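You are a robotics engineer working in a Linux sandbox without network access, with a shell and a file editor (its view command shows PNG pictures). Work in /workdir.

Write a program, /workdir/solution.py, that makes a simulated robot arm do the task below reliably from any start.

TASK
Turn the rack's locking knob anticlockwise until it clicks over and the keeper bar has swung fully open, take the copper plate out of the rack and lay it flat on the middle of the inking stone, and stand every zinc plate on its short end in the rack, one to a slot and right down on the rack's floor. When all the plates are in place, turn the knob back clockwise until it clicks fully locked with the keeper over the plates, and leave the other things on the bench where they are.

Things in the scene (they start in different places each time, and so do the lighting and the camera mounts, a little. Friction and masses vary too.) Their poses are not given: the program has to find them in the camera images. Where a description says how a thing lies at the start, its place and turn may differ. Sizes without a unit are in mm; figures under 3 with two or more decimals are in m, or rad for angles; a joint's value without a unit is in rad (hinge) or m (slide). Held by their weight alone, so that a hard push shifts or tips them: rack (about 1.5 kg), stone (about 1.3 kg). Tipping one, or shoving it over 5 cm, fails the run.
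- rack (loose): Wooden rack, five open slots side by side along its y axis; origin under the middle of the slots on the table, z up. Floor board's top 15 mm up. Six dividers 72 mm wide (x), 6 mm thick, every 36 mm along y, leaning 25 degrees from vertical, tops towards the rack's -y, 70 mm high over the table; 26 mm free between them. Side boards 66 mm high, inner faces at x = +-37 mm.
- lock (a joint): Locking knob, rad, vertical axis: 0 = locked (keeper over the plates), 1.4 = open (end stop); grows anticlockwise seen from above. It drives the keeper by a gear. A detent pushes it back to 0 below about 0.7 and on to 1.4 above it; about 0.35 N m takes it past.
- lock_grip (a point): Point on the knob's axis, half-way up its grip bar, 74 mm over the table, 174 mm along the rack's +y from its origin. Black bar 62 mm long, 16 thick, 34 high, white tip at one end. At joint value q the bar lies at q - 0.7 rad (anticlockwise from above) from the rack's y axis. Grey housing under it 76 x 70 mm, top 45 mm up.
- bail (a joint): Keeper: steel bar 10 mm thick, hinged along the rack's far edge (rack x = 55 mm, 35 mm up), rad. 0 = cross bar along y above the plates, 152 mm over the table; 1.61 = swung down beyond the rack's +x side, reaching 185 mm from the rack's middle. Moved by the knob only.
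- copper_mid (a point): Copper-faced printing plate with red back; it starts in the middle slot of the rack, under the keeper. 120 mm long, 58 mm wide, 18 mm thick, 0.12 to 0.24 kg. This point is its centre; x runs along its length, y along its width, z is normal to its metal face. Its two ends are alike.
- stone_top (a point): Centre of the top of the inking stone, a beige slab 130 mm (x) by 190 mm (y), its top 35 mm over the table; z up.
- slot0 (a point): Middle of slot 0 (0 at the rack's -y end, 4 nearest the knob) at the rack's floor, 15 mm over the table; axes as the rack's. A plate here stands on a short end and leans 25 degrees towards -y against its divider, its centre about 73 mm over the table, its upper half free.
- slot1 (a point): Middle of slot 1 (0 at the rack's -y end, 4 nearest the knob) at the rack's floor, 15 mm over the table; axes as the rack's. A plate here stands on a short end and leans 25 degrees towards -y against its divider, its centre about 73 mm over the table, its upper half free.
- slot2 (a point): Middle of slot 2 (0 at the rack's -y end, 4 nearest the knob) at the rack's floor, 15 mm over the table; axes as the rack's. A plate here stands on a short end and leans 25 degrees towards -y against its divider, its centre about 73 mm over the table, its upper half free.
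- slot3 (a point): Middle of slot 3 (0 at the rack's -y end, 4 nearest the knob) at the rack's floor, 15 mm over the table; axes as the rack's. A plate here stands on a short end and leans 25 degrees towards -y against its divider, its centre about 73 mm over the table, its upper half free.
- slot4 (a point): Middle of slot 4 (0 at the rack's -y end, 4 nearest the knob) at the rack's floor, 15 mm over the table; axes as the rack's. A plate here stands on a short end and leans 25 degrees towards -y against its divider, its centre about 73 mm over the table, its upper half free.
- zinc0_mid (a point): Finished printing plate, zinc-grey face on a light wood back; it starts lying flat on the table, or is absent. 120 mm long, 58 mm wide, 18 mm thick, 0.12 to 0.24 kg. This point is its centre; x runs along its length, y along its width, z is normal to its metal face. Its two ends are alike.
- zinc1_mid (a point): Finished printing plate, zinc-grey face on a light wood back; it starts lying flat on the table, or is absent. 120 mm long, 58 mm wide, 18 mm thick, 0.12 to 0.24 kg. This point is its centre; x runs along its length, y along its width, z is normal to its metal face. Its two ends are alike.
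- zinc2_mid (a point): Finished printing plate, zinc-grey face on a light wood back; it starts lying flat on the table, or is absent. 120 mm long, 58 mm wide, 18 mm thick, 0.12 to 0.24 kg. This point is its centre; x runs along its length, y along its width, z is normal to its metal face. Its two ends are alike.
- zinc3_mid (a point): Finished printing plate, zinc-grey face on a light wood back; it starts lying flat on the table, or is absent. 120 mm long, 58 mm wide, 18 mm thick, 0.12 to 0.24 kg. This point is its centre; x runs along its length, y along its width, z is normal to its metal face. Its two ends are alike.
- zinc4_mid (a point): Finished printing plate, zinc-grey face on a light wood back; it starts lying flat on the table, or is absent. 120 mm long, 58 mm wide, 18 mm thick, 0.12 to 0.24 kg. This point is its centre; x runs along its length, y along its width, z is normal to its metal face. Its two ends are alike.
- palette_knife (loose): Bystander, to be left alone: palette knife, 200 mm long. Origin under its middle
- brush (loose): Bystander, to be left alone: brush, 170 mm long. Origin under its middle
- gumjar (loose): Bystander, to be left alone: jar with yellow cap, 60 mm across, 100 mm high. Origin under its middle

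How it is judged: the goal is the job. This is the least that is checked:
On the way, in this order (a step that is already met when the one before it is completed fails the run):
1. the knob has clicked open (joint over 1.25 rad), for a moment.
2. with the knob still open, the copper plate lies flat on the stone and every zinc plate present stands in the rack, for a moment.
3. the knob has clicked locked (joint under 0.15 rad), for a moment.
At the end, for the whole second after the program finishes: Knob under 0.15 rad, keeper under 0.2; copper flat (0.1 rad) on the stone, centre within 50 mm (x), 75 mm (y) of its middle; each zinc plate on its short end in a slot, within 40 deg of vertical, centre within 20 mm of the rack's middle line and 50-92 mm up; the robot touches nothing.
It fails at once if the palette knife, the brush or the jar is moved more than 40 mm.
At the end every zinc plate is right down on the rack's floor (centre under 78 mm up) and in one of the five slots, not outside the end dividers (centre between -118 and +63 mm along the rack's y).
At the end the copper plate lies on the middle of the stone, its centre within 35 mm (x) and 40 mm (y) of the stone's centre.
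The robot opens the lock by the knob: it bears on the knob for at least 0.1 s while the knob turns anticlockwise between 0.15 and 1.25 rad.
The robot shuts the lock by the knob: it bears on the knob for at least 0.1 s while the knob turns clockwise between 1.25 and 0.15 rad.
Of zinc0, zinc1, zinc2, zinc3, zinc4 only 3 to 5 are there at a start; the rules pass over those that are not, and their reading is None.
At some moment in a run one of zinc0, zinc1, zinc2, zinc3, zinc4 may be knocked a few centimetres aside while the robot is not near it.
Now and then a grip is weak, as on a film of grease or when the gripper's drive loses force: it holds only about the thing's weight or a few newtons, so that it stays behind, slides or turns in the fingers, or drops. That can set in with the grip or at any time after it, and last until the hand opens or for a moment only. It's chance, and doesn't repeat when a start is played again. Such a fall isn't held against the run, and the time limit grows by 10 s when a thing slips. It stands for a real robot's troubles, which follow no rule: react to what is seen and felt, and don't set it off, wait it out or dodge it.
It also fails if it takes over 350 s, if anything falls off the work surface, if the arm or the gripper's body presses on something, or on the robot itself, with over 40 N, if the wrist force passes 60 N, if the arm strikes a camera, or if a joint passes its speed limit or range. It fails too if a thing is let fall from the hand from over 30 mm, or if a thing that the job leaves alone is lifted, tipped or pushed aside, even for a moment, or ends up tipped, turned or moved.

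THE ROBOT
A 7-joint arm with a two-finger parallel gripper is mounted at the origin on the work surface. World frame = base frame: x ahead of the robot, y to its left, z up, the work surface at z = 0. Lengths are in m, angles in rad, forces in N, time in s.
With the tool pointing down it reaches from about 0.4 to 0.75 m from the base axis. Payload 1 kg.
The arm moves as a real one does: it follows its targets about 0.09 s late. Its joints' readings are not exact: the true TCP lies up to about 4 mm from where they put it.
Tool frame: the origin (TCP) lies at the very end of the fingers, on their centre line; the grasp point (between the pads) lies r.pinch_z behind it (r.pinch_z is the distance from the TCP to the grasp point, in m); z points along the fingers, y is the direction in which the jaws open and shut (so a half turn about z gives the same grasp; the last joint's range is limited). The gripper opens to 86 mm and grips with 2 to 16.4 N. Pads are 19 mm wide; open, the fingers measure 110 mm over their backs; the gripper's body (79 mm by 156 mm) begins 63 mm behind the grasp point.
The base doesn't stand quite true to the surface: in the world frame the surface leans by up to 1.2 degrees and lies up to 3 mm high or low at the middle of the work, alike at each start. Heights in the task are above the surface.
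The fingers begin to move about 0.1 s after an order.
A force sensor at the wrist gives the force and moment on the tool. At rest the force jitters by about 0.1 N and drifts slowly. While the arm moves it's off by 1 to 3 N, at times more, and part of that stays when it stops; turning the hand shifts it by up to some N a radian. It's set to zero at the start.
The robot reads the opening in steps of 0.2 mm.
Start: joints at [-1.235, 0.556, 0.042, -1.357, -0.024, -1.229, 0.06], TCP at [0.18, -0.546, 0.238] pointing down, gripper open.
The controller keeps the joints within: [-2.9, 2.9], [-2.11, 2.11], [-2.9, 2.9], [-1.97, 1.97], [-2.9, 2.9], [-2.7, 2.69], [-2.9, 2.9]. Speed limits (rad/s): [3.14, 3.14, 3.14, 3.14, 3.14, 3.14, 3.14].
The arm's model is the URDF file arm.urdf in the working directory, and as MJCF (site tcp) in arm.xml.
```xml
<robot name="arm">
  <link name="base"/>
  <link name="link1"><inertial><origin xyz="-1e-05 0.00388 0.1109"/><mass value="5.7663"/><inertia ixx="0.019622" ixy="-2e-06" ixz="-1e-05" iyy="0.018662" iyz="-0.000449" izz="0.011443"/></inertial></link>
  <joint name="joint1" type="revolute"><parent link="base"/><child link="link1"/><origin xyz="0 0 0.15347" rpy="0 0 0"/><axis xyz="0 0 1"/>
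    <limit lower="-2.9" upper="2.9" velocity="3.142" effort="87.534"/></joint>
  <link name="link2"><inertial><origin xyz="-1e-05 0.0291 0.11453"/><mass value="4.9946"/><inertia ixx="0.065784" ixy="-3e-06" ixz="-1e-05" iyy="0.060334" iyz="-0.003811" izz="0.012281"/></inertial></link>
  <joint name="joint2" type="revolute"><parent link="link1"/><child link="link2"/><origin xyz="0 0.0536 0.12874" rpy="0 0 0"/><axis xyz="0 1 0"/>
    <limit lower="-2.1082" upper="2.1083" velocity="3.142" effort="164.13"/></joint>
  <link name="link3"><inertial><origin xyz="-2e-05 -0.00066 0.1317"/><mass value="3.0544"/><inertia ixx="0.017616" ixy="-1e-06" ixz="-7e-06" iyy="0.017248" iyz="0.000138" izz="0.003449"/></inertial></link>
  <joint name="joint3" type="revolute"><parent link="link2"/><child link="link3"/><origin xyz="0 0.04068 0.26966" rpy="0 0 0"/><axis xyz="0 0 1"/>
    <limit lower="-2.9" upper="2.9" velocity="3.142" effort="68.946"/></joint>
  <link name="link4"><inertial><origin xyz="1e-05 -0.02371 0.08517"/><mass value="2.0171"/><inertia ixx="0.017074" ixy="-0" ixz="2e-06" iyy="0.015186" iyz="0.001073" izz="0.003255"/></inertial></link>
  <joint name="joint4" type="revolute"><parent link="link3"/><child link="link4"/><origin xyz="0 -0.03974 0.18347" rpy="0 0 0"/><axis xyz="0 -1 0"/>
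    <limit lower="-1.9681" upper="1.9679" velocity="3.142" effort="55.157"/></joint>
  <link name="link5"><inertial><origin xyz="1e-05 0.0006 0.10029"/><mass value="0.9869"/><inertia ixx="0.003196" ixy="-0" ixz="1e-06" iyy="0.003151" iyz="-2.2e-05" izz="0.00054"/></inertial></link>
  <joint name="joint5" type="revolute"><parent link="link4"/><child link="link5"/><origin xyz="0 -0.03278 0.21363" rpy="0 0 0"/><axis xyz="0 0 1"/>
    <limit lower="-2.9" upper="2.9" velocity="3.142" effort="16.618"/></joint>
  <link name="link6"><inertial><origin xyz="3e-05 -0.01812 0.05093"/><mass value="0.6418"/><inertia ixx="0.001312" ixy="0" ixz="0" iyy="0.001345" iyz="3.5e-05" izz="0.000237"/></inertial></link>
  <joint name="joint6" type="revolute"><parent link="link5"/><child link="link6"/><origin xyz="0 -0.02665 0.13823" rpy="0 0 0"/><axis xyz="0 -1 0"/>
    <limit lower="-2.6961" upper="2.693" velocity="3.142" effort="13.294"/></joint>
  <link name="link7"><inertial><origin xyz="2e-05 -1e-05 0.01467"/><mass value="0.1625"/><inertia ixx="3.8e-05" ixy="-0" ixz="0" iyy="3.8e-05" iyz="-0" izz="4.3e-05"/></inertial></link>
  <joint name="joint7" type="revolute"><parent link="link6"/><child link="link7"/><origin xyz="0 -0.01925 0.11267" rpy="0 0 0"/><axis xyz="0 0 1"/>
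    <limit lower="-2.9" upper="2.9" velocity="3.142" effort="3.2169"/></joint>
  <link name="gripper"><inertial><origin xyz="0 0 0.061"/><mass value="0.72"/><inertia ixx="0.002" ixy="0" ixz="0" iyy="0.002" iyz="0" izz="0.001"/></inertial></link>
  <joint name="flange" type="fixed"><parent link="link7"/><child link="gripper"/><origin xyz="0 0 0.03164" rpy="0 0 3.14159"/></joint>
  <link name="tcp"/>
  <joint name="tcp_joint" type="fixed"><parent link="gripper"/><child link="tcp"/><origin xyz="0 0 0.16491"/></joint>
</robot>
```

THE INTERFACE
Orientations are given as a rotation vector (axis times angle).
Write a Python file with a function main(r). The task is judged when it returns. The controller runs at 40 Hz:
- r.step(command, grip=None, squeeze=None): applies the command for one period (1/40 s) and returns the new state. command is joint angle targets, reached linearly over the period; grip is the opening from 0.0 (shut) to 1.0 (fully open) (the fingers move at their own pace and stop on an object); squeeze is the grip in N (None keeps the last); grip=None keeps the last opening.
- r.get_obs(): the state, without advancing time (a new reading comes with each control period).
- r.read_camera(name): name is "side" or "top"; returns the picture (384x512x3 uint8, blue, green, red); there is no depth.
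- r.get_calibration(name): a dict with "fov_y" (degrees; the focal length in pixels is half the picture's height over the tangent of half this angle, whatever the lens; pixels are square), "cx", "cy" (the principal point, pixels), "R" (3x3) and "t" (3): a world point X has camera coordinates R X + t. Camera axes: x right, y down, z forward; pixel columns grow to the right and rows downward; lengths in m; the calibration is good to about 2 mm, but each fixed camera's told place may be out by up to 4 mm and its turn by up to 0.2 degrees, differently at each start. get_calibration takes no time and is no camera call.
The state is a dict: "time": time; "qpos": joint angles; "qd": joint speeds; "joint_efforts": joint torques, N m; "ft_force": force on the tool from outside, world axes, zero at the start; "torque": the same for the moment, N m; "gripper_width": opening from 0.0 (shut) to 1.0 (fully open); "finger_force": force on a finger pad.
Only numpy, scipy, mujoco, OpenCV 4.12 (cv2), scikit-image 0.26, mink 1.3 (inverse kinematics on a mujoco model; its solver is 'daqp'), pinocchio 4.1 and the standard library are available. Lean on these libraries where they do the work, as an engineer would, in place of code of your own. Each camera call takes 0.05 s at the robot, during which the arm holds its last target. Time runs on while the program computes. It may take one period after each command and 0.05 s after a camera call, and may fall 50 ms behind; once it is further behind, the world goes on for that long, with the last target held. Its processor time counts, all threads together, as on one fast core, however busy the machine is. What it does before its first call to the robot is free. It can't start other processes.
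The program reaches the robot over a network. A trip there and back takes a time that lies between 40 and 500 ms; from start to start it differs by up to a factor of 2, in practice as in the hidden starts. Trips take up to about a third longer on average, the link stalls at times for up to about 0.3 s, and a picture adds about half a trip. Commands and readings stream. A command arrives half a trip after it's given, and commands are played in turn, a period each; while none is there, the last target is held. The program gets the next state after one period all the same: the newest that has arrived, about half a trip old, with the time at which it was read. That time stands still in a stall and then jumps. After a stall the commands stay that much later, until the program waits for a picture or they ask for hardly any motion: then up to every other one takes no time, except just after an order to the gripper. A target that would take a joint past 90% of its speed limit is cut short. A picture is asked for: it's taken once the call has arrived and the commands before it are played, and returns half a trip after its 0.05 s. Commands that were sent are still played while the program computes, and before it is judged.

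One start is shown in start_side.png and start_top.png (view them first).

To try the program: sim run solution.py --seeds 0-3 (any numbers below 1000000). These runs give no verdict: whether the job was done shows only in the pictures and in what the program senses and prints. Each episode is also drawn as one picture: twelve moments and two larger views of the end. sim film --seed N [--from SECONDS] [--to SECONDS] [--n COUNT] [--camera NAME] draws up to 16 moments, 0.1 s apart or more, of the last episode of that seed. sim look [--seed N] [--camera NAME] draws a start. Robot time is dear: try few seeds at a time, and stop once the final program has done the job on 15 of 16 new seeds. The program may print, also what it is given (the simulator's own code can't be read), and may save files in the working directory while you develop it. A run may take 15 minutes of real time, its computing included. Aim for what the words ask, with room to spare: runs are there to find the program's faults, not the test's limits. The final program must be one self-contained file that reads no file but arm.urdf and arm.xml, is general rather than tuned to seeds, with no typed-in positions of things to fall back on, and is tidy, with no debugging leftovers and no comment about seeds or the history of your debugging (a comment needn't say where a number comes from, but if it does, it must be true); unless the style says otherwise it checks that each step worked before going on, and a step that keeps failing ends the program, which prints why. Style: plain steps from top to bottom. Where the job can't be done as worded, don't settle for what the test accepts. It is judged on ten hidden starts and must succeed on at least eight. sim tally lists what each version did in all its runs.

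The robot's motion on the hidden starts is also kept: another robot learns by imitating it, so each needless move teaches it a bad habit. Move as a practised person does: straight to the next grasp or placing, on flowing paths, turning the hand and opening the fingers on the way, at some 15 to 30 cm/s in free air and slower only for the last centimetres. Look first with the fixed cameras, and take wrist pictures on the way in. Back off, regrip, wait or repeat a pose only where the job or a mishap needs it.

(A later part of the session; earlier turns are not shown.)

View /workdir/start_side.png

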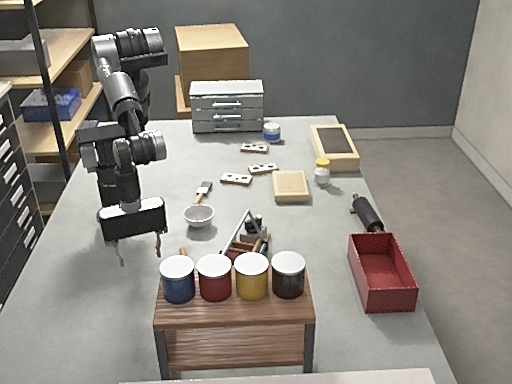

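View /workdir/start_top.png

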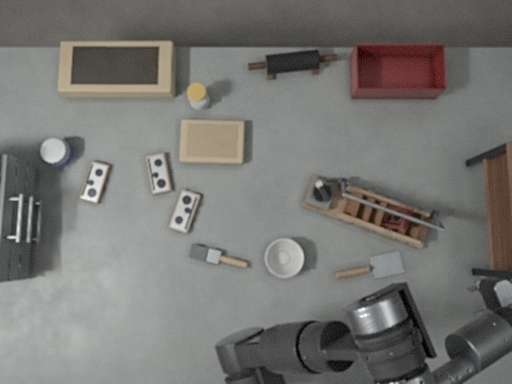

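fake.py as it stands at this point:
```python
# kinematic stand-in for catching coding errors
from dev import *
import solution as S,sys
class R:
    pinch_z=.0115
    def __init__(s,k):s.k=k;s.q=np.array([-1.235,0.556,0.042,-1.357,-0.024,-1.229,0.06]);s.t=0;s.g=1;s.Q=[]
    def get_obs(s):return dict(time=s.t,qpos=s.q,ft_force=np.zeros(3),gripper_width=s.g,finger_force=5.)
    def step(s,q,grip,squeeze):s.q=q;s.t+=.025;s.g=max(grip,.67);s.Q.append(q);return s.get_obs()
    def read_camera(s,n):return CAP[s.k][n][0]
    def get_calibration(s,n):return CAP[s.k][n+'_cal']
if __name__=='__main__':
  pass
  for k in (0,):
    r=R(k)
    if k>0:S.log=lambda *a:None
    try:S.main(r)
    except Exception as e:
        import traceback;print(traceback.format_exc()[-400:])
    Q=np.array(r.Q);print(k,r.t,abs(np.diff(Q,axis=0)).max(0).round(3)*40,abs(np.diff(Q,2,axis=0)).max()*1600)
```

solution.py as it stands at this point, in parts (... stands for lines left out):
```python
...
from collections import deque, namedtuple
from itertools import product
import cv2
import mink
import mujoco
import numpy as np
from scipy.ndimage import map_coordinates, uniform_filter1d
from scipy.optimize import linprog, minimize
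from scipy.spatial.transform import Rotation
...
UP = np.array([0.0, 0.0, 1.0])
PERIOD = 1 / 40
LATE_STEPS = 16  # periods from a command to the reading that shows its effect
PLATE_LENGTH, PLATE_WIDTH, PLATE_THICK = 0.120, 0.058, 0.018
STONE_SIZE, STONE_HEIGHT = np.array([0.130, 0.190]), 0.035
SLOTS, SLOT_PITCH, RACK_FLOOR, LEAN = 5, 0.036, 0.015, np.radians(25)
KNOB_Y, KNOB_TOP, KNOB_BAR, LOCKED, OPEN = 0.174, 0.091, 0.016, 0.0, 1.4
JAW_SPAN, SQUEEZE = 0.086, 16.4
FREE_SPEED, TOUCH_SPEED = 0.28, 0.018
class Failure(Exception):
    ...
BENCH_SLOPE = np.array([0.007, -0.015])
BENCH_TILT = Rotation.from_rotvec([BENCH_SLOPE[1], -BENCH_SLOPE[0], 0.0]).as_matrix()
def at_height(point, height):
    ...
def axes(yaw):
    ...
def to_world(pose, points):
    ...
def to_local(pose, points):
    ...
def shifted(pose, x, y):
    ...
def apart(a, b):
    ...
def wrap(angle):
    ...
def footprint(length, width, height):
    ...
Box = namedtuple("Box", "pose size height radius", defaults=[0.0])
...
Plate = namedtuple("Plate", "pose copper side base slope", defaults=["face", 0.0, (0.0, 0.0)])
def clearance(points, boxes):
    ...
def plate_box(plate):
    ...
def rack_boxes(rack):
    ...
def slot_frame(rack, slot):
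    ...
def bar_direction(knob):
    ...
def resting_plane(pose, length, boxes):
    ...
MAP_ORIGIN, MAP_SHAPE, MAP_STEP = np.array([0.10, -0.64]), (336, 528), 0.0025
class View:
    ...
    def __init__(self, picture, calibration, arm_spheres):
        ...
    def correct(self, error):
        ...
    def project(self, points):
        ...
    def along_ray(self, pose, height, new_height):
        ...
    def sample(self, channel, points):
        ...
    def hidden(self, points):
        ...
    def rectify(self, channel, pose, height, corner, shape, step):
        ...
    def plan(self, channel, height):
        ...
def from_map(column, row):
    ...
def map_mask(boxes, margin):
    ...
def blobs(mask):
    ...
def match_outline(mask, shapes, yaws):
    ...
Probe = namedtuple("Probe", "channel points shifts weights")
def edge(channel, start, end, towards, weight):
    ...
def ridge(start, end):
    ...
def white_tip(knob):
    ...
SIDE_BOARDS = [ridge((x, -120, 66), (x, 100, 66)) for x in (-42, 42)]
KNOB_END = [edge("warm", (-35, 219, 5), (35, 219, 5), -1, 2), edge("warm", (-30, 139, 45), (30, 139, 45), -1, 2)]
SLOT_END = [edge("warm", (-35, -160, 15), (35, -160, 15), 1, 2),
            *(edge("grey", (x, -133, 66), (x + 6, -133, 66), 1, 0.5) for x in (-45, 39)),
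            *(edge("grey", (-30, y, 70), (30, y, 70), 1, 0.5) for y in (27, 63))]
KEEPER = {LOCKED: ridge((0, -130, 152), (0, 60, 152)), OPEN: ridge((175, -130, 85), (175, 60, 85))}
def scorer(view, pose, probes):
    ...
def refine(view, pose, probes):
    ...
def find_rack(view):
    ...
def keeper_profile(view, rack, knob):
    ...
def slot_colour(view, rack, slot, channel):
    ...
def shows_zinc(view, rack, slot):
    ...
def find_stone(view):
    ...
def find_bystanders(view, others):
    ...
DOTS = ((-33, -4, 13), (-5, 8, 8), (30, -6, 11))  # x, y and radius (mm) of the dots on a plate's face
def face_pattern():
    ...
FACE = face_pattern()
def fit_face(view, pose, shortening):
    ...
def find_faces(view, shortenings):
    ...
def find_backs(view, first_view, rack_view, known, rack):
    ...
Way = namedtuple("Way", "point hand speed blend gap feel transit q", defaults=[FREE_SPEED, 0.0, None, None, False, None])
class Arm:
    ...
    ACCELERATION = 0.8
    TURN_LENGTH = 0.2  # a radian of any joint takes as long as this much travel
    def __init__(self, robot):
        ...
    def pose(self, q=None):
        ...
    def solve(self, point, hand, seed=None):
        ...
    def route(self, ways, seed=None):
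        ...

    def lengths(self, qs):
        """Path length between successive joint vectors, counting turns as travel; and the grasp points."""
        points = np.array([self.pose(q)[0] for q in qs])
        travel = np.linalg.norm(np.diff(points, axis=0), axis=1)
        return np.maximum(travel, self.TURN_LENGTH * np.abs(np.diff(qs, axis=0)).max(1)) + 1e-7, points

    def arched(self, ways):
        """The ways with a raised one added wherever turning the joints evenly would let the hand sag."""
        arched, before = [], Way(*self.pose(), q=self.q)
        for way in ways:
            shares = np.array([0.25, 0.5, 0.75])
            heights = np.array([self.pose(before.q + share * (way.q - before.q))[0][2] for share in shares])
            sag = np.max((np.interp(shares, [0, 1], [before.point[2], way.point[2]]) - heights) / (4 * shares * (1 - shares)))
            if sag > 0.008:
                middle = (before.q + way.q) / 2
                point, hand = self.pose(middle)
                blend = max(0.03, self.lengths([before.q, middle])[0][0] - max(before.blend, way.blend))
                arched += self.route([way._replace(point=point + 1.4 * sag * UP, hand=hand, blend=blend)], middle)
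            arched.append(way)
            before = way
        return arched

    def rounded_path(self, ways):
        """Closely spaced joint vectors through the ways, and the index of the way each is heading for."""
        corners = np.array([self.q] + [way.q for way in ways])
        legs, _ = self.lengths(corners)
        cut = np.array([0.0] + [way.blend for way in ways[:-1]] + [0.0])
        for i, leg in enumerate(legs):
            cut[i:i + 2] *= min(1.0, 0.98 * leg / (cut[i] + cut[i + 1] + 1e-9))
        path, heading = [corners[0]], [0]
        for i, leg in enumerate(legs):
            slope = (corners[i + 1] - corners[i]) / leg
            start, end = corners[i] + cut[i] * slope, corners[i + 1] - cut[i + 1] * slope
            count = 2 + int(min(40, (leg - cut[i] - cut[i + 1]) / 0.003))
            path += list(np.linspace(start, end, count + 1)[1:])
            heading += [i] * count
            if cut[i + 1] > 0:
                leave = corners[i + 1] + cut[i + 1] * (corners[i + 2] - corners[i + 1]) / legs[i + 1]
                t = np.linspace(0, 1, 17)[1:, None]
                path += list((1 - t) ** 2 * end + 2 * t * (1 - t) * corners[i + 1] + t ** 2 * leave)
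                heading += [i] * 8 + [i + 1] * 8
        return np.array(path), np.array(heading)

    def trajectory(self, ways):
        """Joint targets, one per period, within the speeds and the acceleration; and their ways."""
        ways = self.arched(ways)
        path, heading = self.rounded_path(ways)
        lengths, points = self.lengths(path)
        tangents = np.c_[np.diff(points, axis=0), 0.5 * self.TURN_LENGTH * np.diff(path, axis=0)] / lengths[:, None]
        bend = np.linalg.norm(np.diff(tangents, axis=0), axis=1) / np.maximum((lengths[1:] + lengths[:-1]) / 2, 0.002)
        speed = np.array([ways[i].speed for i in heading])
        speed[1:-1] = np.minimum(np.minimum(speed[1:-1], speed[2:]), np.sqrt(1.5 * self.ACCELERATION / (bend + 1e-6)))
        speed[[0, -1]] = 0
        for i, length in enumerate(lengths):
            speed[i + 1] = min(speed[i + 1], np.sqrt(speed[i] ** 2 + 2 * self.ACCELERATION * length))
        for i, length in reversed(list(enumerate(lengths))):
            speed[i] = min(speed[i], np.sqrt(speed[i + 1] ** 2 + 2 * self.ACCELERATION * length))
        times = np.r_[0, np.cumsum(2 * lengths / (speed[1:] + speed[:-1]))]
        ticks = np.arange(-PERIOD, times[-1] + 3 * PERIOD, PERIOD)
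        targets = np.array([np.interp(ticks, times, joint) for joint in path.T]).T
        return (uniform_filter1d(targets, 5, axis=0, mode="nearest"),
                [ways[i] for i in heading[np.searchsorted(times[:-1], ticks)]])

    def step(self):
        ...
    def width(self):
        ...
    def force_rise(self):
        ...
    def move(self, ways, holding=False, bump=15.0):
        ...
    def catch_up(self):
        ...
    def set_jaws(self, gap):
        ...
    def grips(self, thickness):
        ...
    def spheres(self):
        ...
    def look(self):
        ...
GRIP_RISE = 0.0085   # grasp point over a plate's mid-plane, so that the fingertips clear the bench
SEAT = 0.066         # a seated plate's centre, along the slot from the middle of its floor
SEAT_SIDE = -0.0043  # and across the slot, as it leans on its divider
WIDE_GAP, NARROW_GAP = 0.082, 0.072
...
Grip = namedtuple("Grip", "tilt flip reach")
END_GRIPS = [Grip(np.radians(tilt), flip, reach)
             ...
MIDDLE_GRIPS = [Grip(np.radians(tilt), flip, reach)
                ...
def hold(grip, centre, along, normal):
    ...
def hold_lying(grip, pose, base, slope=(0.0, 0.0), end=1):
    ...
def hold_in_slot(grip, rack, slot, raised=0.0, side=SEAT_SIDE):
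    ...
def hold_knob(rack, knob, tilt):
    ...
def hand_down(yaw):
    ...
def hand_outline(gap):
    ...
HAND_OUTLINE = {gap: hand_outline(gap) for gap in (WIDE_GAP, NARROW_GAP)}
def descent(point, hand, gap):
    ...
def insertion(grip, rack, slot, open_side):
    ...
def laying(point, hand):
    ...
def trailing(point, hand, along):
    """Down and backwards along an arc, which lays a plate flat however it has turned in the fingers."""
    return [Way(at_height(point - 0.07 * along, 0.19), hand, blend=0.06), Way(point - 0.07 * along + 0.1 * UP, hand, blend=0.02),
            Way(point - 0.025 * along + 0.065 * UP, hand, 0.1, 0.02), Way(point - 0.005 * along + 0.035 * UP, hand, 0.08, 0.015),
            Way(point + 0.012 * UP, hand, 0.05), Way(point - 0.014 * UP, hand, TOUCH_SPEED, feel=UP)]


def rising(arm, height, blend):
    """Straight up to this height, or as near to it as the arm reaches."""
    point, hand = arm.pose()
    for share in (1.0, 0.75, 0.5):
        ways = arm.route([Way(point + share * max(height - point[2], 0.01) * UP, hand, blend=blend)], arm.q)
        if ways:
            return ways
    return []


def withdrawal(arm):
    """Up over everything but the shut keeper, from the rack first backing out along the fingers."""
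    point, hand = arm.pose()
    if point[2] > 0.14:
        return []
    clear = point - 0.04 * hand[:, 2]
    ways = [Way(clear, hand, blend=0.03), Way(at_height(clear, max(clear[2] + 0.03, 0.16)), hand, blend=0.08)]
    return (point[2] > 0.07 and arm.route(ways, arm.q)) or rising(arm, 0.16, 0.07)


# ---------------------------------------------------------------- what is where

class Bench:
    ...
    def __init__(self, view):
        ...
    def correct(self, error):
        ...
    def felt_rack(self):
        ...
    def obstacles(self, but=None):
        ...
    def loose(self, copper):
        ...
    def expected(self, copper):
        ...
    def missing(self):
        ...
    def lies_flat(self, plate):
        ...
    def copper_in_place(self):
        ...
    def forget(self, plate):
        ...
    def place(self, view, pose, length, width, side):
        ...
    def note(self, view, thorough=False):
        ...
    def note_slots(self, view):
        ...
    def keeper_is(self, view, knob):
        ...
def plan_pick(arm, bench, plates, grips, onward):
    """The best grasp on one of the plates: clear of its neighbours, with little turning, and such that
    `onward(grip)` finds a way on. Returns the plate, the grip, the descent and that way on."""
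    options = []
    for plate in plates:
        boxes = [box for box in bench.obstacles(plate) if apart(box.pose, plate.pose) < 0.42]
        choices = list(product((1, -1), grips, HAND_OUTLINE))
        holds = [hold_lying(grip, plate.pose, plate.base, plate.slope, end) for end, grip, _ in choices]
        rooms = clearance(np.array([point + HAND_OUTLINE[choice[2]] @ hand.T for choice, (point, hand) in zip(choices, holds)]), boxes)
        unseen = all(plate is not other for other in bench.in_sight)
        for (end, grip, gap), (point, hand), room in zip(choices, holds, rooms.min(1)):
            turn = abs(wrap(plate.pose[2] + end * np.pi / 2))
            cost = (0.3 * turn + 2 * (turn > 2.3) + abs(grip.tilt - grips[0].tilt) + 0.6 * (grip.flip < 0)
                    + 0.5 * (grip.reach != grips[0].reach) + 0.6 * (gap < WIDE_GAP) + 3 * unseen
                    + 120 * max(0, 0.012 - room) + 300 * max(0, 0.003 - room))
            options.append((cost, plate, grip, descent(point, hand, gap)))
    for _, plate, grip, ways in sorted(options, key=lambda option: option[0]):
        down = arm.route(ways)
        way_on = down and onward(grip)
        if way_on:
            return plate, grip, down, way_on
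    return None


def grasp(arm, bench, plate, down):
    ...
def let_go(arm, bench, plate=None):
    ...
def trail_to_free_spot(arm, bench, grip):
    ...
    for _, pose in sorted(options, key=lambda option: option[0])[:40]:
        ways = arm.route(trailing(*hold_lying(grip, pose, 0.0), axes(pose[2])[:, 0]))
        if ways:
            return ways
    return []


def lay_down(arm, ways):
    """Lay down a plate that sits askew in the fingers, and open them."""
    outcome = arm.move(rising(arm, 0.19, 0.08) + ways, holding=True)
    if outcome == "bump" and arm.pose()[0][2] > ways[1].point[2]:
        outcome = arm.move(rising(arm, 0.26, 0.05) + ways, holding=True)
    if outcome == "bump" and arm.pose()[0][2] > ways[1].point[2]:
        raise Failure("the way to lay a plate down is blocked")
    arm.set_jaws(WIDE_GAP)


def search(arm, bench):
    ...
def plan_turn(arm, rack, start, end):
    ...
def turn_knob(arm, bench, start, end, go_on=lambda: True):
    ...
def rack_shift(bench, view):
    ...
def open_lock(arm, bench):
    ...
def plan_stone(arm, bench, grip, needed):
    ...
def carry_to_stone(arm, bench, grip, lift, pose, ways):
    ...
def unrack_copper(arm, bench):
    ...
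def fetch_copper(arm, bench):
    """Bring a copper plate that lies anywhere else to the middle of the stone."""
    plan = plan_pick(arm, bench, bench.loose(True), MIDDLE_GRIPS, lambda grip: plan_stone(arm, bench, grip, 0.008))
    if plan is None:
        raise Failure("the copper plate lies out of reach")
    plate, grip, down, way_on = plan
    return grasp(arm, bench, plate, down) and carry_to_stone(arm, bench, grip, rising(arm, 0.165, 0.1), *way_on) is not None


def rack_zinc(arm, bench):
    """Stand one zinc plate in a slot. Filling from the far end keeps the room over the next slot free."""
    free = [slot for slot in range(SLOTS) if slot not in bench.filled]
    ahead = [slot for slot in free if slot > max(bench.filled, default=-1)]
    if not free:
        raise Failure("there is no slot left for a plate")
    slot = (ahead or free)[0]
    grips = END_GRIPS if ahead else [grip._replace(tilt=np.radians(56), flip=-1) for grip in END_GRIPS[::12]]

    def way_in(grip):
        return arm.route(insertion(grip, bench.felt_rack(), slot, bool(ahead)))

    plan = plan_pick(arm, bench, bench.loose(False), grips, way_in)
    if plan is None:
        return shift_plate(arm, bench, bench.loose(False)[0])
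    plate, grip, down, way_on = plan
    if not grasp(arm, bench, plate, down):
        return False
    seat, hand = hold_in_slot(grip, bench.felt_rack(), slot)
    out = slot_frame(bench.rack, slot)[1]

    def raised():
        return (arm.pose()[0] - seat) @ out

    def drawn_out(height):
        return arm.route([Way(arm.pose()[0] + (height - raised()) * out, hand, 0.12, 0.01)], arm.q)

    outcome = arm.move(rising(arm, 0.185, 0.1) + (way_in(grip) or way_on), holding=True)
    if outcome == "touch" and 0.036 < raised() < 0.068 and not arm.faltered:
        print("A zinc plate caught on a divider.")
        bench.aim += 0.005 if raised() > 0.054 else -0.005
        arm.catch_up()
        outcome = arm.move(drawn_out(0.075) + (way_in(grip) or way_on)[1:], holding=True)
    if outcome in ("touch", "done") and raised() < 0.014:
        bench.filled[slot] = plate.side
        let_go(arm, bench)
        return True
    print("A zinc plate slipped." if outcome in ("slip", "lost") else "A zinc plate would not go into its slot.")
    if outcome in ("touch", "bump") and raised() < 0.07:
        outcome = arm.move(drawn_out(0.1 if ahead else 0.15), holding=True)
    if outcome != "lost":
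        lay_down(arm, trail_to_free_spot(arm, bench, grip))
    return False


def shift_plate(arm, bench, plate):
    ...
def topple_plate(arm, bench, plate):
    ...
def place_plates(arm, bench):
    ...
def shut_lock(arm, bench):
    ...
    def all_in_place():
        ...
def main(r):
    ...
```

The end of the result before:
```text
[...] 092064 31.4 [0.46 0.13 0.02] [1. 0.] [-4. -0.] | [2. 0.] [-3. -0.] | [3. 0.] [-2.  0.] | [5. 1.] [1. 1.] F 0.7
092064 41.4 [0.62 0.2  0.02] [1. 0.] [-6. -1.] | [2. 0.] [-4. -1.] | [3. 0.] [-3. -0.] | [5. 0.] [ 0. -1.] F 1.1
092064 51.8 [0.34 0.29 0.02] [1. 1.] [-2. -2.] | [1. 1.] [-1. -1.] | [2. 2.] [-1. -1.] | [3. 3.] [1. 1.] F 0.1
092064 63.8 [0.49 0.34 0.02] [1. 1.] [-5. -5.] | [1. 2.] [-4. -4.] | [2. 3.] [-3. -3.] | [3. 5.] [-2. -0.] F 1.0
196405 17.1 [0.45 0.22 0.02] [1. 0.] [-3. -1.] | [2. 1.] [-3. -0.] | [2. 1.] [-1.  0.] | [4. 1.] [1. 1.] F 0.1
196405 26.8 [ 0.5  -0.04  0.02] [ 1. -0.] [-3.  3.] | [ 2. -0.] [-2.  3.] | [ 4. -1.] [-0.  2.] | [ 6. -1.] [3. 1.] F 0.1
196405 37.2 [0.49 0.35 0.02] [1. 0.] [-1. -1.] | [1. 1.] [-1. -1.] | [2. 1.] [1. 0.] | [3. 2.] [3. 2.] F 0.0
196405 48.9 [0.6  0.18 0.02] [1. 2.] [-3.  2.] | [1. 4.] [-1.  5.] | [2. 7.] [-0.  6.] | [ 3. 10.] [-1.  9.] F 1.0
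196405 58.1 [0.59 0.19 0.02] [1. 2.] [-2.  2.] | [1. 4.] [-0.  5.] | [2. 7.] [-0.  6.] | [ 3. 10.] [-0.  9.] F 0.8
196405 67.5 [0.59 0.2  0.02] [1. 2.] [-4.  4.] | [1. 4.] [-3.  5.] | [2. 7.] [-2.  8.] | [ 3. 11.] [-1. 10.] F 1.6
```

```bash
cd /workdir && cat > a12.py <<'E'
import pickle,sys,numpy as np,solution as S
from fake import R
np.set_printoptions(suppress=True,linewidth=220)
arm=S.Arm(R(0))
L,I,cal=pickle.load(open('d/run%s.pkl'%sys.argv[1],'rb'));t0=float(sys.argv[2])
i=next(i for i,l in enumerate(L) if l[2]['time']>=t0);q0=L[i][0];p0=arm.pose(q0)[0];print(q0.round(2))
for m in range(i,i+int(sys.argv[3])):
  o=L[m][2];print('%.2f'%o['time'],((L[m][0]-q0)*1e3).round(),((o['qpos']-q0)*1e3).round(1),((arm.pose(o['qpos'])[0]-p0)*1e3).round(1),o['ft_force'].round(1))
E
python a12.py 050772 29.1 30; python a12.py 092064 19.4 2
```

```text
[ 0.2   0.78  0.09 -1.72  0.32 -0.6   1.55]
29.16 [0. 0. 0. 0. 0. 0. 0.] [-0.1  0.1 -0.   0.1 -0.   0.2 -0.1] [ 0.2 -0.1 -0. ] [ 0.  -0.3  0.7]
29.18 [0. 0. 0. 0. 0. 0. 0.] [-0.1  0.1 -0.   0.1 -0.   0.2 -0.1] [ 0.1 -0.1 -0. ] [ 0.1 -0.4  1. ]
29.21 [0. 0. 0. 0. 0. 0. 0.] [-0.1  0.1 -0.   0.1 -0.1  0.3 -0. ] [ 0.2 -0.1 -0. ] [-0.  -0.4  0.9]
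29.23 [ 0. -0. -0.  0. -0. -0.  0.] [-0.1  0.1 -0.   0.1 -0.   0.2 -0. ] [ 0.1 -0.  -0. ] [ 0.  -0.5  0.8]
29.26 [ 0. -1. -0.  0. -0. -1.  0.] [-0.1  0.1 -0.   0.1 -0.   0.3 -0. ] [ 0.2 -0.1 -0. ] [ 0.  -0.2  0.8]
29.28 [ 0. -2. -0.  1. -0. -2.  1.] [-0.1  0.1 -0.   0.1 -0.   0.2 -0.1] [ 0.1 -0.1 -0. ] [ 0.  -0.3  0.9]
29.31 [ 0. -3. -1.  1. -1. -4.  1.] [-0.1  0.1 -0.   0.1 -0.   0.2 -0.1] [ 0.1 -0.1 -0. ] [-0.  -0.4  0.9]
29.33 [ 1. -5. -1.  2. -1. -7.  2.] [-0.1  0.1 -0.   0.1 -0.1  0.2 -0. ] [ 0.1 -0.1 -0. ] [ 0.  -0.4  0.8]
29.36 [  1.  -7.  -1.   3.  -1. -10.   3.] [-0.1  0.1 -0.   0.1 -0.1  0.3 -0. ] [ 0.1 -0.1 -0. ] [-0.1 -0.5  0.7]
29.38 [  1. -11.  -2.   5.  -2. -15.   5.] [-0.1  0.1 -0.   0.1 -0.   0.2 -0.1] [ 0.1 -0.1 -0. ] [-0.  -0.3  0.9]
29.41 [  2. -15.  -3.   6.  -3. -21.   7.] [-0.1  0.1 -0.   0.1 -0.   0.2 -0.1] [ 0.1 -0.1 -0. ] [ 0.  -0.3  0.8]
29.43 [  3. -20.  -4.   8.  -4. -28.   9.] [-0.1  0.1 -0.   0.1 -0.   0.3 -0.1] [ 0.2 -0.1 -0. ] [ 0.1 -0.3  0.7]
29.46 [  3. -26.  -5.  11.  -5. -36.  12.] [-0.1  0.1 -0.   0.1 -0.   0.2 -0. ] [ 0.2 -0.1 -0. ] [ 0.1 -0.4  0.7]
29.48 [  4. -33.  -6.  14.  -6. -45.  15.] [-0.1  0.1 -0.   0.1 -0.   0.2 -0. ] [ 0.1 -0.  -0. ] [ 0.  -0.5  1. ]
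29.50 [  5. -40.  -8.  17.  -8. -55.  18.] [-0.1  0.1 -0.   0.2 -0.   0.2 -0. ] [ 0.2 -0.1  0. ] [ 0.  -0.4  0.7]
29.53 [  6. -48.  -9.  20.  -9. -67.  22.] [-0.1  0.1 -0.   0.2 -0.1 -0.  -0.1] [ 0.1 -0.1 -0. ] [ 0.8 -0.2  0.1]
29.56 [  8. -57. -11.  24. -11. -79.  26.] [-0.2  0.2 -0.   0.6 -0.2 -2.  -0.2] [-0.3 -0.1  0. ] [ 0.7 -0.6  0.7]
29.58 [  9. -67. -13.  28. -13. -92.  30.] [-0.3 -0.1  0.1  0.5 -0.2 -5.2  0. ] [-1.2 -0.1  0.1] [ 1.2 -0.1 -0.8]
29.61 [  10.  -77.  -15.   32.  -15. -107.   35.] [ -0.4  -1.2   0.2  -0.3  -0.1 -10.4   2.1] [-2.9 -0.1  0.6] [ 0.7 -0.3 -1.2]
29.63 [  12.  -88.  -17.   37.  -17. -121.   40.] [ -0.4  -3.6   0.1  -1.3  -0.1 -17.4   4. ] [-4.9 -0.2  1.7] [-0.3 -0.7 -1.9]
29.65 [  13.  -98.  -19.   42.  -19. -137.   44.] [ -0.4  -6.1   0.1  -1.7  -0.  -22.6   5.6] [-6.1 -0.1  2.9] [-0.8 -1.2 -2.6]
29.68 [  14. -108.  -21.   48.  -21. -152.   49.] [ -0.3 -13.    0.   -0.7  -0.3 -33.5   9.1] [-7.   0.3  6.9] [-1.1 -1.2 -2.5]
29.71 [  15. -118.  -23.   54.  -24. -168.   53.] [  0.  -19.6  -0.    2.1  -1.6 -41.4  11.6] [-6.1  0.9 11. ] [-0.8 -1.2 -2.7]
29.73 [  16. -127.  -25.   62.  -26. -185.   58.] [  0.7 -27.2  -0.6   6.1  -3.  -49.5  14.8] [-4.4  1.6 15.9] [ 0.2 -0.8 -2.2]
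29.76 [  16. -135.  -27.   72.  -28. -202.   61.] [  1.7 -35.5  -1.8  10.6  -4.7 -58.8  18.1] [-2.7  2.1 21.4] [ 0.9  0.  -1.4]
29.78 [  16. -142.  -29.   82.  -31. -220.   65.] [  2.6 -44.5  -3.3  15.   -6.3 -69.8  21.9] [-1.4  2.5 27.2] [ 0.9 -0.2 -0.7]
29.80 [  16. -148.  -31.   95.  -33. -239.   68.] [  3.3 -50.8  -4.4  17.7  -7.5 -78.2  24.7] [-0.9  2.6 31.2] [ 0.4  0.2 -0.2]
29.83 [  15. -153.  -33.  109.  -36. -258.   70.] [  4.8 -63.9  -7.   23.  -10.  -96.3  30.4] [-0.3  2.6 39.5] [ 0.1  0.1 -0.6]
29.86 [  13. -156.  -35.  125.  -39. -277.   72.] [   5.9  -74.1   -9.    27.   -12.  -110.8   34.8] [-0.2  2.6 46. ] [-0.5  0.6 -0.9]
29.88 [  11. -157.  -36.  142.  -41. -297.   73.] [   7.2  -84.7  -11.2   31.5  -14.  -125.8   39.4] [ 0.1  2.5 52.8] [-0.9  0.2 -0.3]
[ 0.91  0.92 -0.39 -1.89  2.34 -0.5   0.77]
19.48 [0. 0. 0. 0. 0. 0. 0.] [ 0.1  0.1  0.1  1.7 -0.1  0.1  0.2] [0.5 0.8 0.4] [ 1.8 -2.1  2.6]
19.51 [0. 0. 0. 0. 0. 0. 0.] [ 0.2  0.1  0.1  1.8 -0.1  0.2  0.2] [0.5 0.8 0.4] [ 1.7 -2.1  2.4]
```

```bash
cd /workdir && cat plancheck.py fake.py
```

```text
# offline: run the planner on start pictures with an ideal robot; report clearances of hand and held plate along every path
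from dev import *
import solution as S,sys,glob,time
from fake import R
np.set_printoptions(suppress=True,precision=3,linewidth=200)
ims=[(k,CAP[k]['top'][0],CAP[k]['top_cal']) for k in CAP]+[(f[5:],cv2.imread(f),CAP[3]['top_cal']) for f in sorted(glob.glob('pics/look_*'),key=lambda f:int(f[10:-4]))]
T=[]
for name,im,cal in ims:
    r=R(0);arm=S.Arm(r);v=S.View(im,cal,[])
    try:b=S.Bench(v)
    except S.Failure as e:print(name,e);continue
    rep=[];worst={}
    def sweep(ways,boxes,tag,grip=None):
        Q,_=arm.trajectory(ways);PH=[arm.pose(q) for q in Q[::2]];ps=np.array([p for p,h in PH])
        sets={tag:np.array([p+S.HAND_OUTLINE[.082][20 if tag!='go' else 0:]@h.T for p,h in PH])}
        if grip:
            p0,h0=S.hold(grip,np.zeros(3),np.array([1.,0,0]),np.array([0,0,1.]));sets['plate']=np.array([p+((S.footprint(.12,.058,-.009)-p0)@h0)@h.T for p,h in PH])
        for t,P in sets.items():
            for x in boxes:
                if t=='plate' and x.height>.13:continue
                c=S.clearance(P,[x]).min(1)
                if t=='plate':c=np.where((ps[:,2]<.06)|((x.size[1]==.245)&(np.linalg.norm(ps-ways[-1].point,axis=1)<.085)),9,c)
                if c.min()<worst.get(t,(9,))[0]:worst[t]=(round(float(c.min()),3),x.height,float(np.round(x.size[0],3)),S.to_local(b.rack,ps[c.argmin()]).round(2).tolist())
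        arm.q=Q[-1];return len(Q)/40
    try:
        k=sum(S.plan_turn(arm,b.rack,0.,1.4),[]);k2=S.plan_turn(arm,b.rack,1.4,0.);k=round(max(abs(w.q[2]) for w in k),1),round(np.degrees(np.arccos(-k[0].hand[2,2])))
    except S.Failure:k='FAIL'
    st=next(((g,p) for nd in (.018,.005) for g in S.END_GRIPS[:6] for p in [S.plan_stone(arm,b,g,nd)] if p),None)
    arm.q=arm.solve(*S.hold_lying(st[0],st[1][0],.035));tt=0;cpu=0
    for slot in range(b.zinc_count):
        t0=time.process_time();pl=S.plan_pick(arm,b,b.plates,S.END_GRIPS,lambda g:arm.route(S.insertion(g,b.rack,slot,.012)));cpu=max(cpu,time.process_time()-t0)
        if not pl:rep.append('NONE');break
        p,g,down,on=pl;b.forget(p);bx=b.obstacles()
        room=S.clearance(down[-1].point+S.HAND_OUTLINE[down[0].gap]@down[-1].hand.T,bx).min()
        rep.append('%d%s%s%s:%.0f'%(round(np.degrees(g.tilt)),'f'*(g.flip<0),'r'*(g.reach>.03),'n'*(down[0].gap<.08),room*1e3))
        w=S.withdrawal(arm)
        tt+=sweep(w+down,[x for x in bx if x.size[1]!=.245 and x.height<.13 and not (slot==0 and x.height==.035)],'go')
        tt+=sweep(S.rising(arm,.185,.1)+on[:-1],bx,'carry',g);b.filled[slot]='face'
    if 'NONE' in rep or k=='FAIL' or k[0]>.8 or len(b.bystanders)<7 or min(x[0] for x in worst.values())<.006:print(name,b.rack,len(b.bystanders),'knob',k,'st',round(np.degrees(st[0].tilt)),round(st[1][0][2]-b.stone[2]+np.pi/2,2),rep,{a:x for a,x in worst.items() if x[0]<.008},'t/pl %.1f cpu %.2f'%(tt/b.zinc_count,cpu))
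    b=S.Bench(v);im=im.copy()
    for bx,col in [(x,(0,0,255)) for x in b.bystanders]+[(S.plate_box(p),(0,255,0)) for p in b.plates]+[(S.Box(b.stone,S.STONE_SIZE,.035),(255,0,0)),(S.rack_boxes(b.rack)[0],(255,0,0))]:
        c=np.array([[1,1],[1,-1],[-1,-1],[-1,1]])*np.array(bx.size)/2;u=v.project(S.to_world(bx.pose,np.c_[c,np.full(4,bx.height)]));cv2.polylines(im,[(u*16).astype('i4')],True,col,1,cv2.LINE_AA,4)
    T.append(im[60:310,40:470])
T=T[12:]
for j in range(len(T)//20):cv2.imwrite('d/m%d.png'%j,np.vstack([np.hstack(T[j*20+i:j*20+i+4]) for i in range(0,20,4)]))
# kinematic stand-in for catching coding errors
from dev import *
import solution as S,sys
class R:
    pinch_z=.0115
    def __init__(s,k):s.k=k;s.q=np.array([-1.235,0.556,0.042,-1.357,-0.024,-1.229,0.06]);s.t=0;s.g=1;s.Q=[]
    def get_obs(s):return dict(time=s.t,qpos=s.q,ft_force=np.zeros(3),gripper_width=s.g,finger_force=5.)
    def step(s,q,grip,squeeze):s.q=q;s.t+=.025;s.g=max(grip,.67);s.Q.append(q);return s.get_obs()
    def read_camera(s,n):return CAP[s.k][n][0]
    def get_calibration(s,n):return CAP[s.k][n+'_cal']
if __name__=='__main__':
  pass
  for k in (0,):
    r=R(k)
    if k>0:S.log=lambda *a:None
    try:S.main(r)
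    except Exception as e:
        import traceback;print(traceback.format_exc()[-400:])
    Q=np.array(r.Q);print(k,r.t,abs(np.diff(Q,axis=0)).max(0).round(3)*40,abs(np.diff(Q,2,axis=0)).max()*1600)
```

```bash
cd /workdir && sed -e "s/S.insertion(g,b.rack,slot,.012)/S.insertion(g,b.rack,slot,True)/" -i plancheck.py && python - <<'E'
s=open('plancheck.py').read()
s=s.replace("T=[]\nfor name","T=[];ST=[]\nfor name")
s=s.replace("        w=S.withdrawal(arm)\n","""        w=S.withdrawal(arm)
        mid=arm.pose((down[0].q+down[1].q)/2)[0];ST.append([np.abs(down[0].q-down[-1].q)[[2,4,6]].max(),abs(down[-1].q[4]),S.apart(mid,down[-1].point),np.degrees(g.tilt),np.abs(down[-1].q-on[0].q).max(),np.abs(down[0].q-arm.q).max(),room,cpu])
""")
s+="\nST=np.array(ST);np.save('d/st.npy',ST);print(np.percentile(ST,[1,5,25,50,75,90,95,98,100],axis=0))\n"
open('plancheck.py','w').write(s)
E
time python plancheck.py | sed 's/np.float64//g' | cut -c1-260
```

```text
look_22.png [ 0.548 -0.364  0.048] 5 knob ((0.0), 6) st 40 0.0 ['40:16', '40:59', '40:92', '16:13'] {} t/pl 8.6 cpu 0.05
look_24.png [ 0.482 -0.309 -0.136] 7 knob ((0.0), 5) st 40 0.0 ['40:22', '40:24', '40:66', '16:35', '32:2'] {'go': (0.002, 0.091, 0.064, [-0.04, 0.28, 0.04]), 'carry': (0.002, 0.091, 0.064, [-0.04, 0.28, 0.02])} t/pl 8.4 cpu 0.20
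look_34.png [ 0.529 -0.224  0.021] 9 knob ((0.0), 5) st 40 0.0 ['40:33', '40:15', '40:34', '40:22', '40:32'] {'plate': (0.005, 0.08, 0.12, [-0.02, 0.72, 0.1])} t/pl 7.8 cpu 0.07
look_53.png [ 0.519 -0.217 -0.004] 11 knob ((0.0), 5) st 16 -0.35 ['40:64', '40:16', '40:40', '16:5'] {'go': (0.005, 0.075, 0.13, [0.17, 0.13, 0.07]), 'carry': (0.003, 0.091, 0.064, [-0.08, 0.27, 0.04])} t/pl 7.1 cpu 0.09
look_74.png [ 0.382 -0.149 -0.076] 9 knob ((0.6), 18) st 40 0.35 ['40:56', '40:14', '40:18', '40:113'] {'plate': (-0.009, 0.08, 0.12, [0.12, 0.6, 0.09])} t/pl 7.7 cpu 0.06
look_90.png [ 0.505 -0.184 -0.201] 7 knob ((0.0), 5) st 40 -0.35 ['40:32', '40:50', '32:20', '40:98'] {'go': (0.005, 0.09, 0.012, [0.16, 0.17, 0.05])} t/pl 8.1 cpu 0.07
look_95.png [ 0.499 -0.333 -0.333] 7 knob ((0.0), 5) st 40 0.0 ['32:39', '40:34', '40r:3'] {'go': (0.003, 0.035, 0.13, [-0.12, 0.53, 0.04])} t/pl 8.2 cpu 0.07
look_110.png [ 0.561 -0.283 -0.147] 6 knob ((0.0), 5) st 40 0.0 ['40:29', '32:15', '40:43', '40:177'] {} t/pl 7.4 cpu 0.06
look_118.png [ 0.482 -0.24  -0.269] 6 knob ((0.0), 5) st 40 0.0 ['40:17', '40:90', '24:12'] {} t/pl 7.9 cpu 0.04
look_119.png [ 0.391 -0.216 -0.231] 5 knob ((0.3), 8) st 40 0.0 ['40:27', '40:71', '40:75'] {} t/pl 7.9 cpu 0.08
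look_132.png [ 0.396 -0.133 -0.234] 4 knob ((0.2), 8) st 40 0.35 ['40:25', '40:33', '40:62', '40:34', '40:74'] {} t/pl 8.4 cpu 0.08
look_136.png [ 0.459 -0.337 -0.055] 5 knob ((0.1), 5) st 40 0.0 ['40:32', '40:34', '40:30'] {} t/pl 8.6 cpu 0.06
[[ 0.002  0.008  0.002 16.     0.895  0.338  0.008  0.041]
 [ 0.009  0.029  0.002 24.     0.961  0.493  0.012  0.044]
 [ 0.063  0.185  0.003 40.     1.166  0.966  0.02   0.056]
 [ 0.143  0.471  0.003 40.     1.437  1.302  0.033  0.07 ]
 [ 0.36   0.896  0.004 40.     2.128  1.715  0.053  0.086]
 [ 0.65   1.567  0.008 40.     3.078  3.091  0.08   0.098]
 [ 0.747  1.778  0.012 40.     4.257  3.972  0.1    0.107]
 [ 0.892  2.046  0.018 40.     4.665  4.481  0.113  0.144]
 [ 1.255  2.385  0.035 56.     5.094  4.803  0.177  0.288]]

real	2m24.130s
user	2m24.335s
sys	0m0.280s
```

```bash
cd /workdir && cat > e3.py <<'E'
exec(open('ed.py').read())
between("    def arched(self","    def rounded_path",'''    def mended(self, before, way):
        """The way, after extra ones where turning the joints evenly would let the hand sag or stray from a straight."""
        shares = np.array([0.25, 0.5, 0.75])
        points = np.array([self.pose(before.q + share * (way.q - before.q))[0] for share in shares])
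        strays = (points - before.point - np.outer(shares, way.point - before.point)) / (4 * shares * (1 - shares))[:, None]
        middle = (before.q + way.q) / 2
        half = self.lengths([before.q, middle])[0][0]
        if np.allclose(before.hand, way.hand, atol=0.02) and np.linalg.norm(strays, axis=1).max() > 0.005:
            for between in self.route([way._replace(point=(before.point + way.point) / 2, blend=half / 2)], middle):
                return self.mended(before, between) + self.mended(between, way) if half > 0.03 else [between, way]
        sag = -strays[:, 2].min()
        if sag > 0.008:
            point, hand = self.pose(middle)
            blend = max(0.03, half - max(before.blend, way.blend))
            return self.route([way._replace(point=point + 1.4 * sag * UP, hand=hand, blend=blend)], middle) + [way]
        return [way]

''')
rep("        ways = self.arched(ways)\n","        ways = [part for before, way in zip([Way(*self.pose(), q=self.q), *ways], ways) for part in self.mended(before, way)]\n")
between("def rising(","def withdrawal",'''def rising(arm, height, blend):
    """Straight up to this height, or as near to it as the arm reaches."""
    point, hand = arm.pose()
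    for share in (1.0, 0.75, 0.5):
        ways = arm.route([Way(point + share * max(height - point[2], 0.01) * UP, hand, blend=blend)], arm.q)
        if ways:
            return ways
    return []


def lifting(arm, height):
    """Up with a plate, gently at first: a brisk start drags it sideways into its neighbours."""
    point, hand = arm.pose()
    return arm.route([Way(point + 0.016 * UP, hand, 0.05, 0.006)], arm.q) + rising(arm, height, 0.1)


''')
rep("rising(arm, 0.165, 0.1), *way_on)","lifting(arm, 0.165), *way_on)")
rep("arm.move(rising(arm, 0.185, 0.1) + (way_in","arm.move(lifting(arm, 0.185) + (way_in")
rep('''def lay_down(arm, ways):
    """Lay down a plate that sits askew in the fingers, and open them."""
    outcome = arm.move(rising(arm, 0.19, 0.08) + ways, holding=True)''','''def lay_down(arm, ways):
    """Lay down a plate that sits askew in the fingers, and open them."""
    lift = lifting(arm, 0.19) if arm.pose()[0][2] < 0.07 else rising(arm, 0.19, 0.08)
    outcome = arm.move(lift + ways, holding=True)''')
between("    for _, plate, grip, ways in sorted(options","def grasp",'''    best, best_cost, tried = None, np.inf, 0
    for cost, plate, grip, ways in sorted(options, key=lambda option: option[0]):
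        if cost >= best_cost or tried == 16:
            break
        down = arm.route(ways)
        if down:
            tried += best is not None
            wrist_swing, travel = np.abs(down[-1].q - down[0].q)[[2, 4, 6]].max(), np.abs(down[-1].q - arm.q).max()
            cost += 2 * max(0, wrist_swing - 0.45) + 0.6 * max(0, travel - 2.2)
            way_on = cost < best_cost and onward(grip)
            if way_on:
                best, best_cost = (plate, grip, down, way_on), cost
    return best


''')
rep("cost = (0.3 * turn + 2 * (turn > 2.3) + abs","cost = (0.3 * turn + (turn > 2.3) + abs")
save()
s=open('plancheck.py').read()
s=s.replace("S.rising(arm,.185,.1)+on[:-1]","S.lifting(arm,.185)+on[:-1]").replace("room,cpu])","room,cpu,0])").replace("b.filled[slot]='face'","b.filled[slot]='face';ST[-1][-1]=tt/(slot+1)")
open('plancheck.py','w').write(s)
E
python e3.py; time python plancheck.py | sed 's/np.float64//g' | cut -c1-260
```

```text
look_22.png [ 0.548 -0.364  0.048] 5 knob ((0.0), 6) st 40 0.0 ['40:16', '40:85', '16:13', '40f:59'] {} t/pl 8.7 cpu 0.08
look_24.png [ 0.482 -0.309 -0.136] 7 knob ((0.0), 5) st 40 0.0 ['40:22', '32:17', '40:30', '40f:22', '32:2'] {'go': (0.002, 0.091, 0.064, [-0.04, 0.28, 0.04]), 'carry': (0.002, 0.091, 0.064, [-0.04, 0.28, 0.03])} t/pl 8.6 cpu 0.25
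look_53.png [ 0.519 -0.217 -0.004] 11 knob ((0.0), 5) st 16 -0.35 ['40:64', '40:16', '40:40', '16:5'] {'go': (0.005, 0.075, 0.13, [0.17, 0.13, 0.07]), 'carry': (0.005, 0.091, 0.064, [-0.08, 0.27, 0.04])} t/pl 7.5 cpu 0.10
look_74.png [ 0.382 -0.149 -0.076] 9 knob ((0.6), 18) st 40 0.35 ['40:56', '40:14', '40:18', '40:113'] {'plate': (-0.006, 0.08, 0.12, [0.11, 0.59, 0.06])} t/pl 8.1 cpu 0.08
look_90.png [ 0.505 -0.184 -0.201] 7 knob ((0.0), 5) st 40 -0.35 ['40:32', '40:50', '32:20', '40f:98'] {'go': (0.005, 0.09, 0.012, [0.16, 0.17, 0.05])} t/pl 8.3 cpu 0.11
look_95.png [ 0.499 -0.333 -0.333] 7 knob ((0.0), 5) st 40 0.0 ['16:48', '40:34', '32r:4'] {'go': (0.003, 0.035, 0.13, [-0.12, 0.53, 0.04])} t/pl 8.3 cpu 0.11
look_110.png [ 0.561 -0.283 -0.147] 6 knob ((0.0), 5) st 40 0.0 ['40:29', '32:15', '40:43', '48:181'] {} t/pl 7.7 cpu 0.08
look_118.png [ 0.482 -0.24  -0.269] 6 knob ((0.0), 5) st 40 0.0 ['32:24', '24:159', '24:12'] {} t/pl 8.3 cpu 0.10
look_119.png [ 0.391 -0.216 -0.231] 5 knob ((0.3), 8) st 40 0.0 ['40:27', '40:71', '40:75'] {} t/pl 8.3 cpu 0.07
look_132.png [ 0.396 -0.133 -0.234] 4 knob ((0.2), 8) st 40 0.35 ['40:25', '40:33', '40:34', '24:148', '48:74'] {} t/pl 8.4 cpu 0.12
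look_136.png [ 0.459 -0.337 -0.055] 5 knob ((0.1), 5) st 40 0.0 ['40:32', '40:34', '40:30'] {} t/pl 8.9 cpu 0.06
[[ 0.002  0.006  0.002 16.     0.859  0.338  0.008  0.044  6.404]
 [ 0.008  0.025  0.002 16.     0.951  0.488  0.013  0.053  7.05 ]
 [ 0.041  0.138  0.002 32.     1.139  0.914  0.02   0.065  7.791]
 [ 0.112  0.384  0.003 40.     1.359  1.215  0.033  0.08   8.294]
 [ 0.236  0.705  0.004 40.     1.643  1.545  0.052  0.099  8.718]
 [ 0.414  1.069  0.005 40.     1.978  1.878  0.078  0.115  9.171]
 [ 0.455  1.34   0.007 40.     2.199  2.191  0.099  0.125  9.4  ]
 [ 0.604  1.685  0.009 40.     2.421  2.55   0.118  0.161  9.634]
 [ 0.865  2.198  0.017 56.     3.178  3.077  0.181  0.351 10.3  ]]

real	2m45.109s
user	2m45.253s
sys	0m0.291s
```

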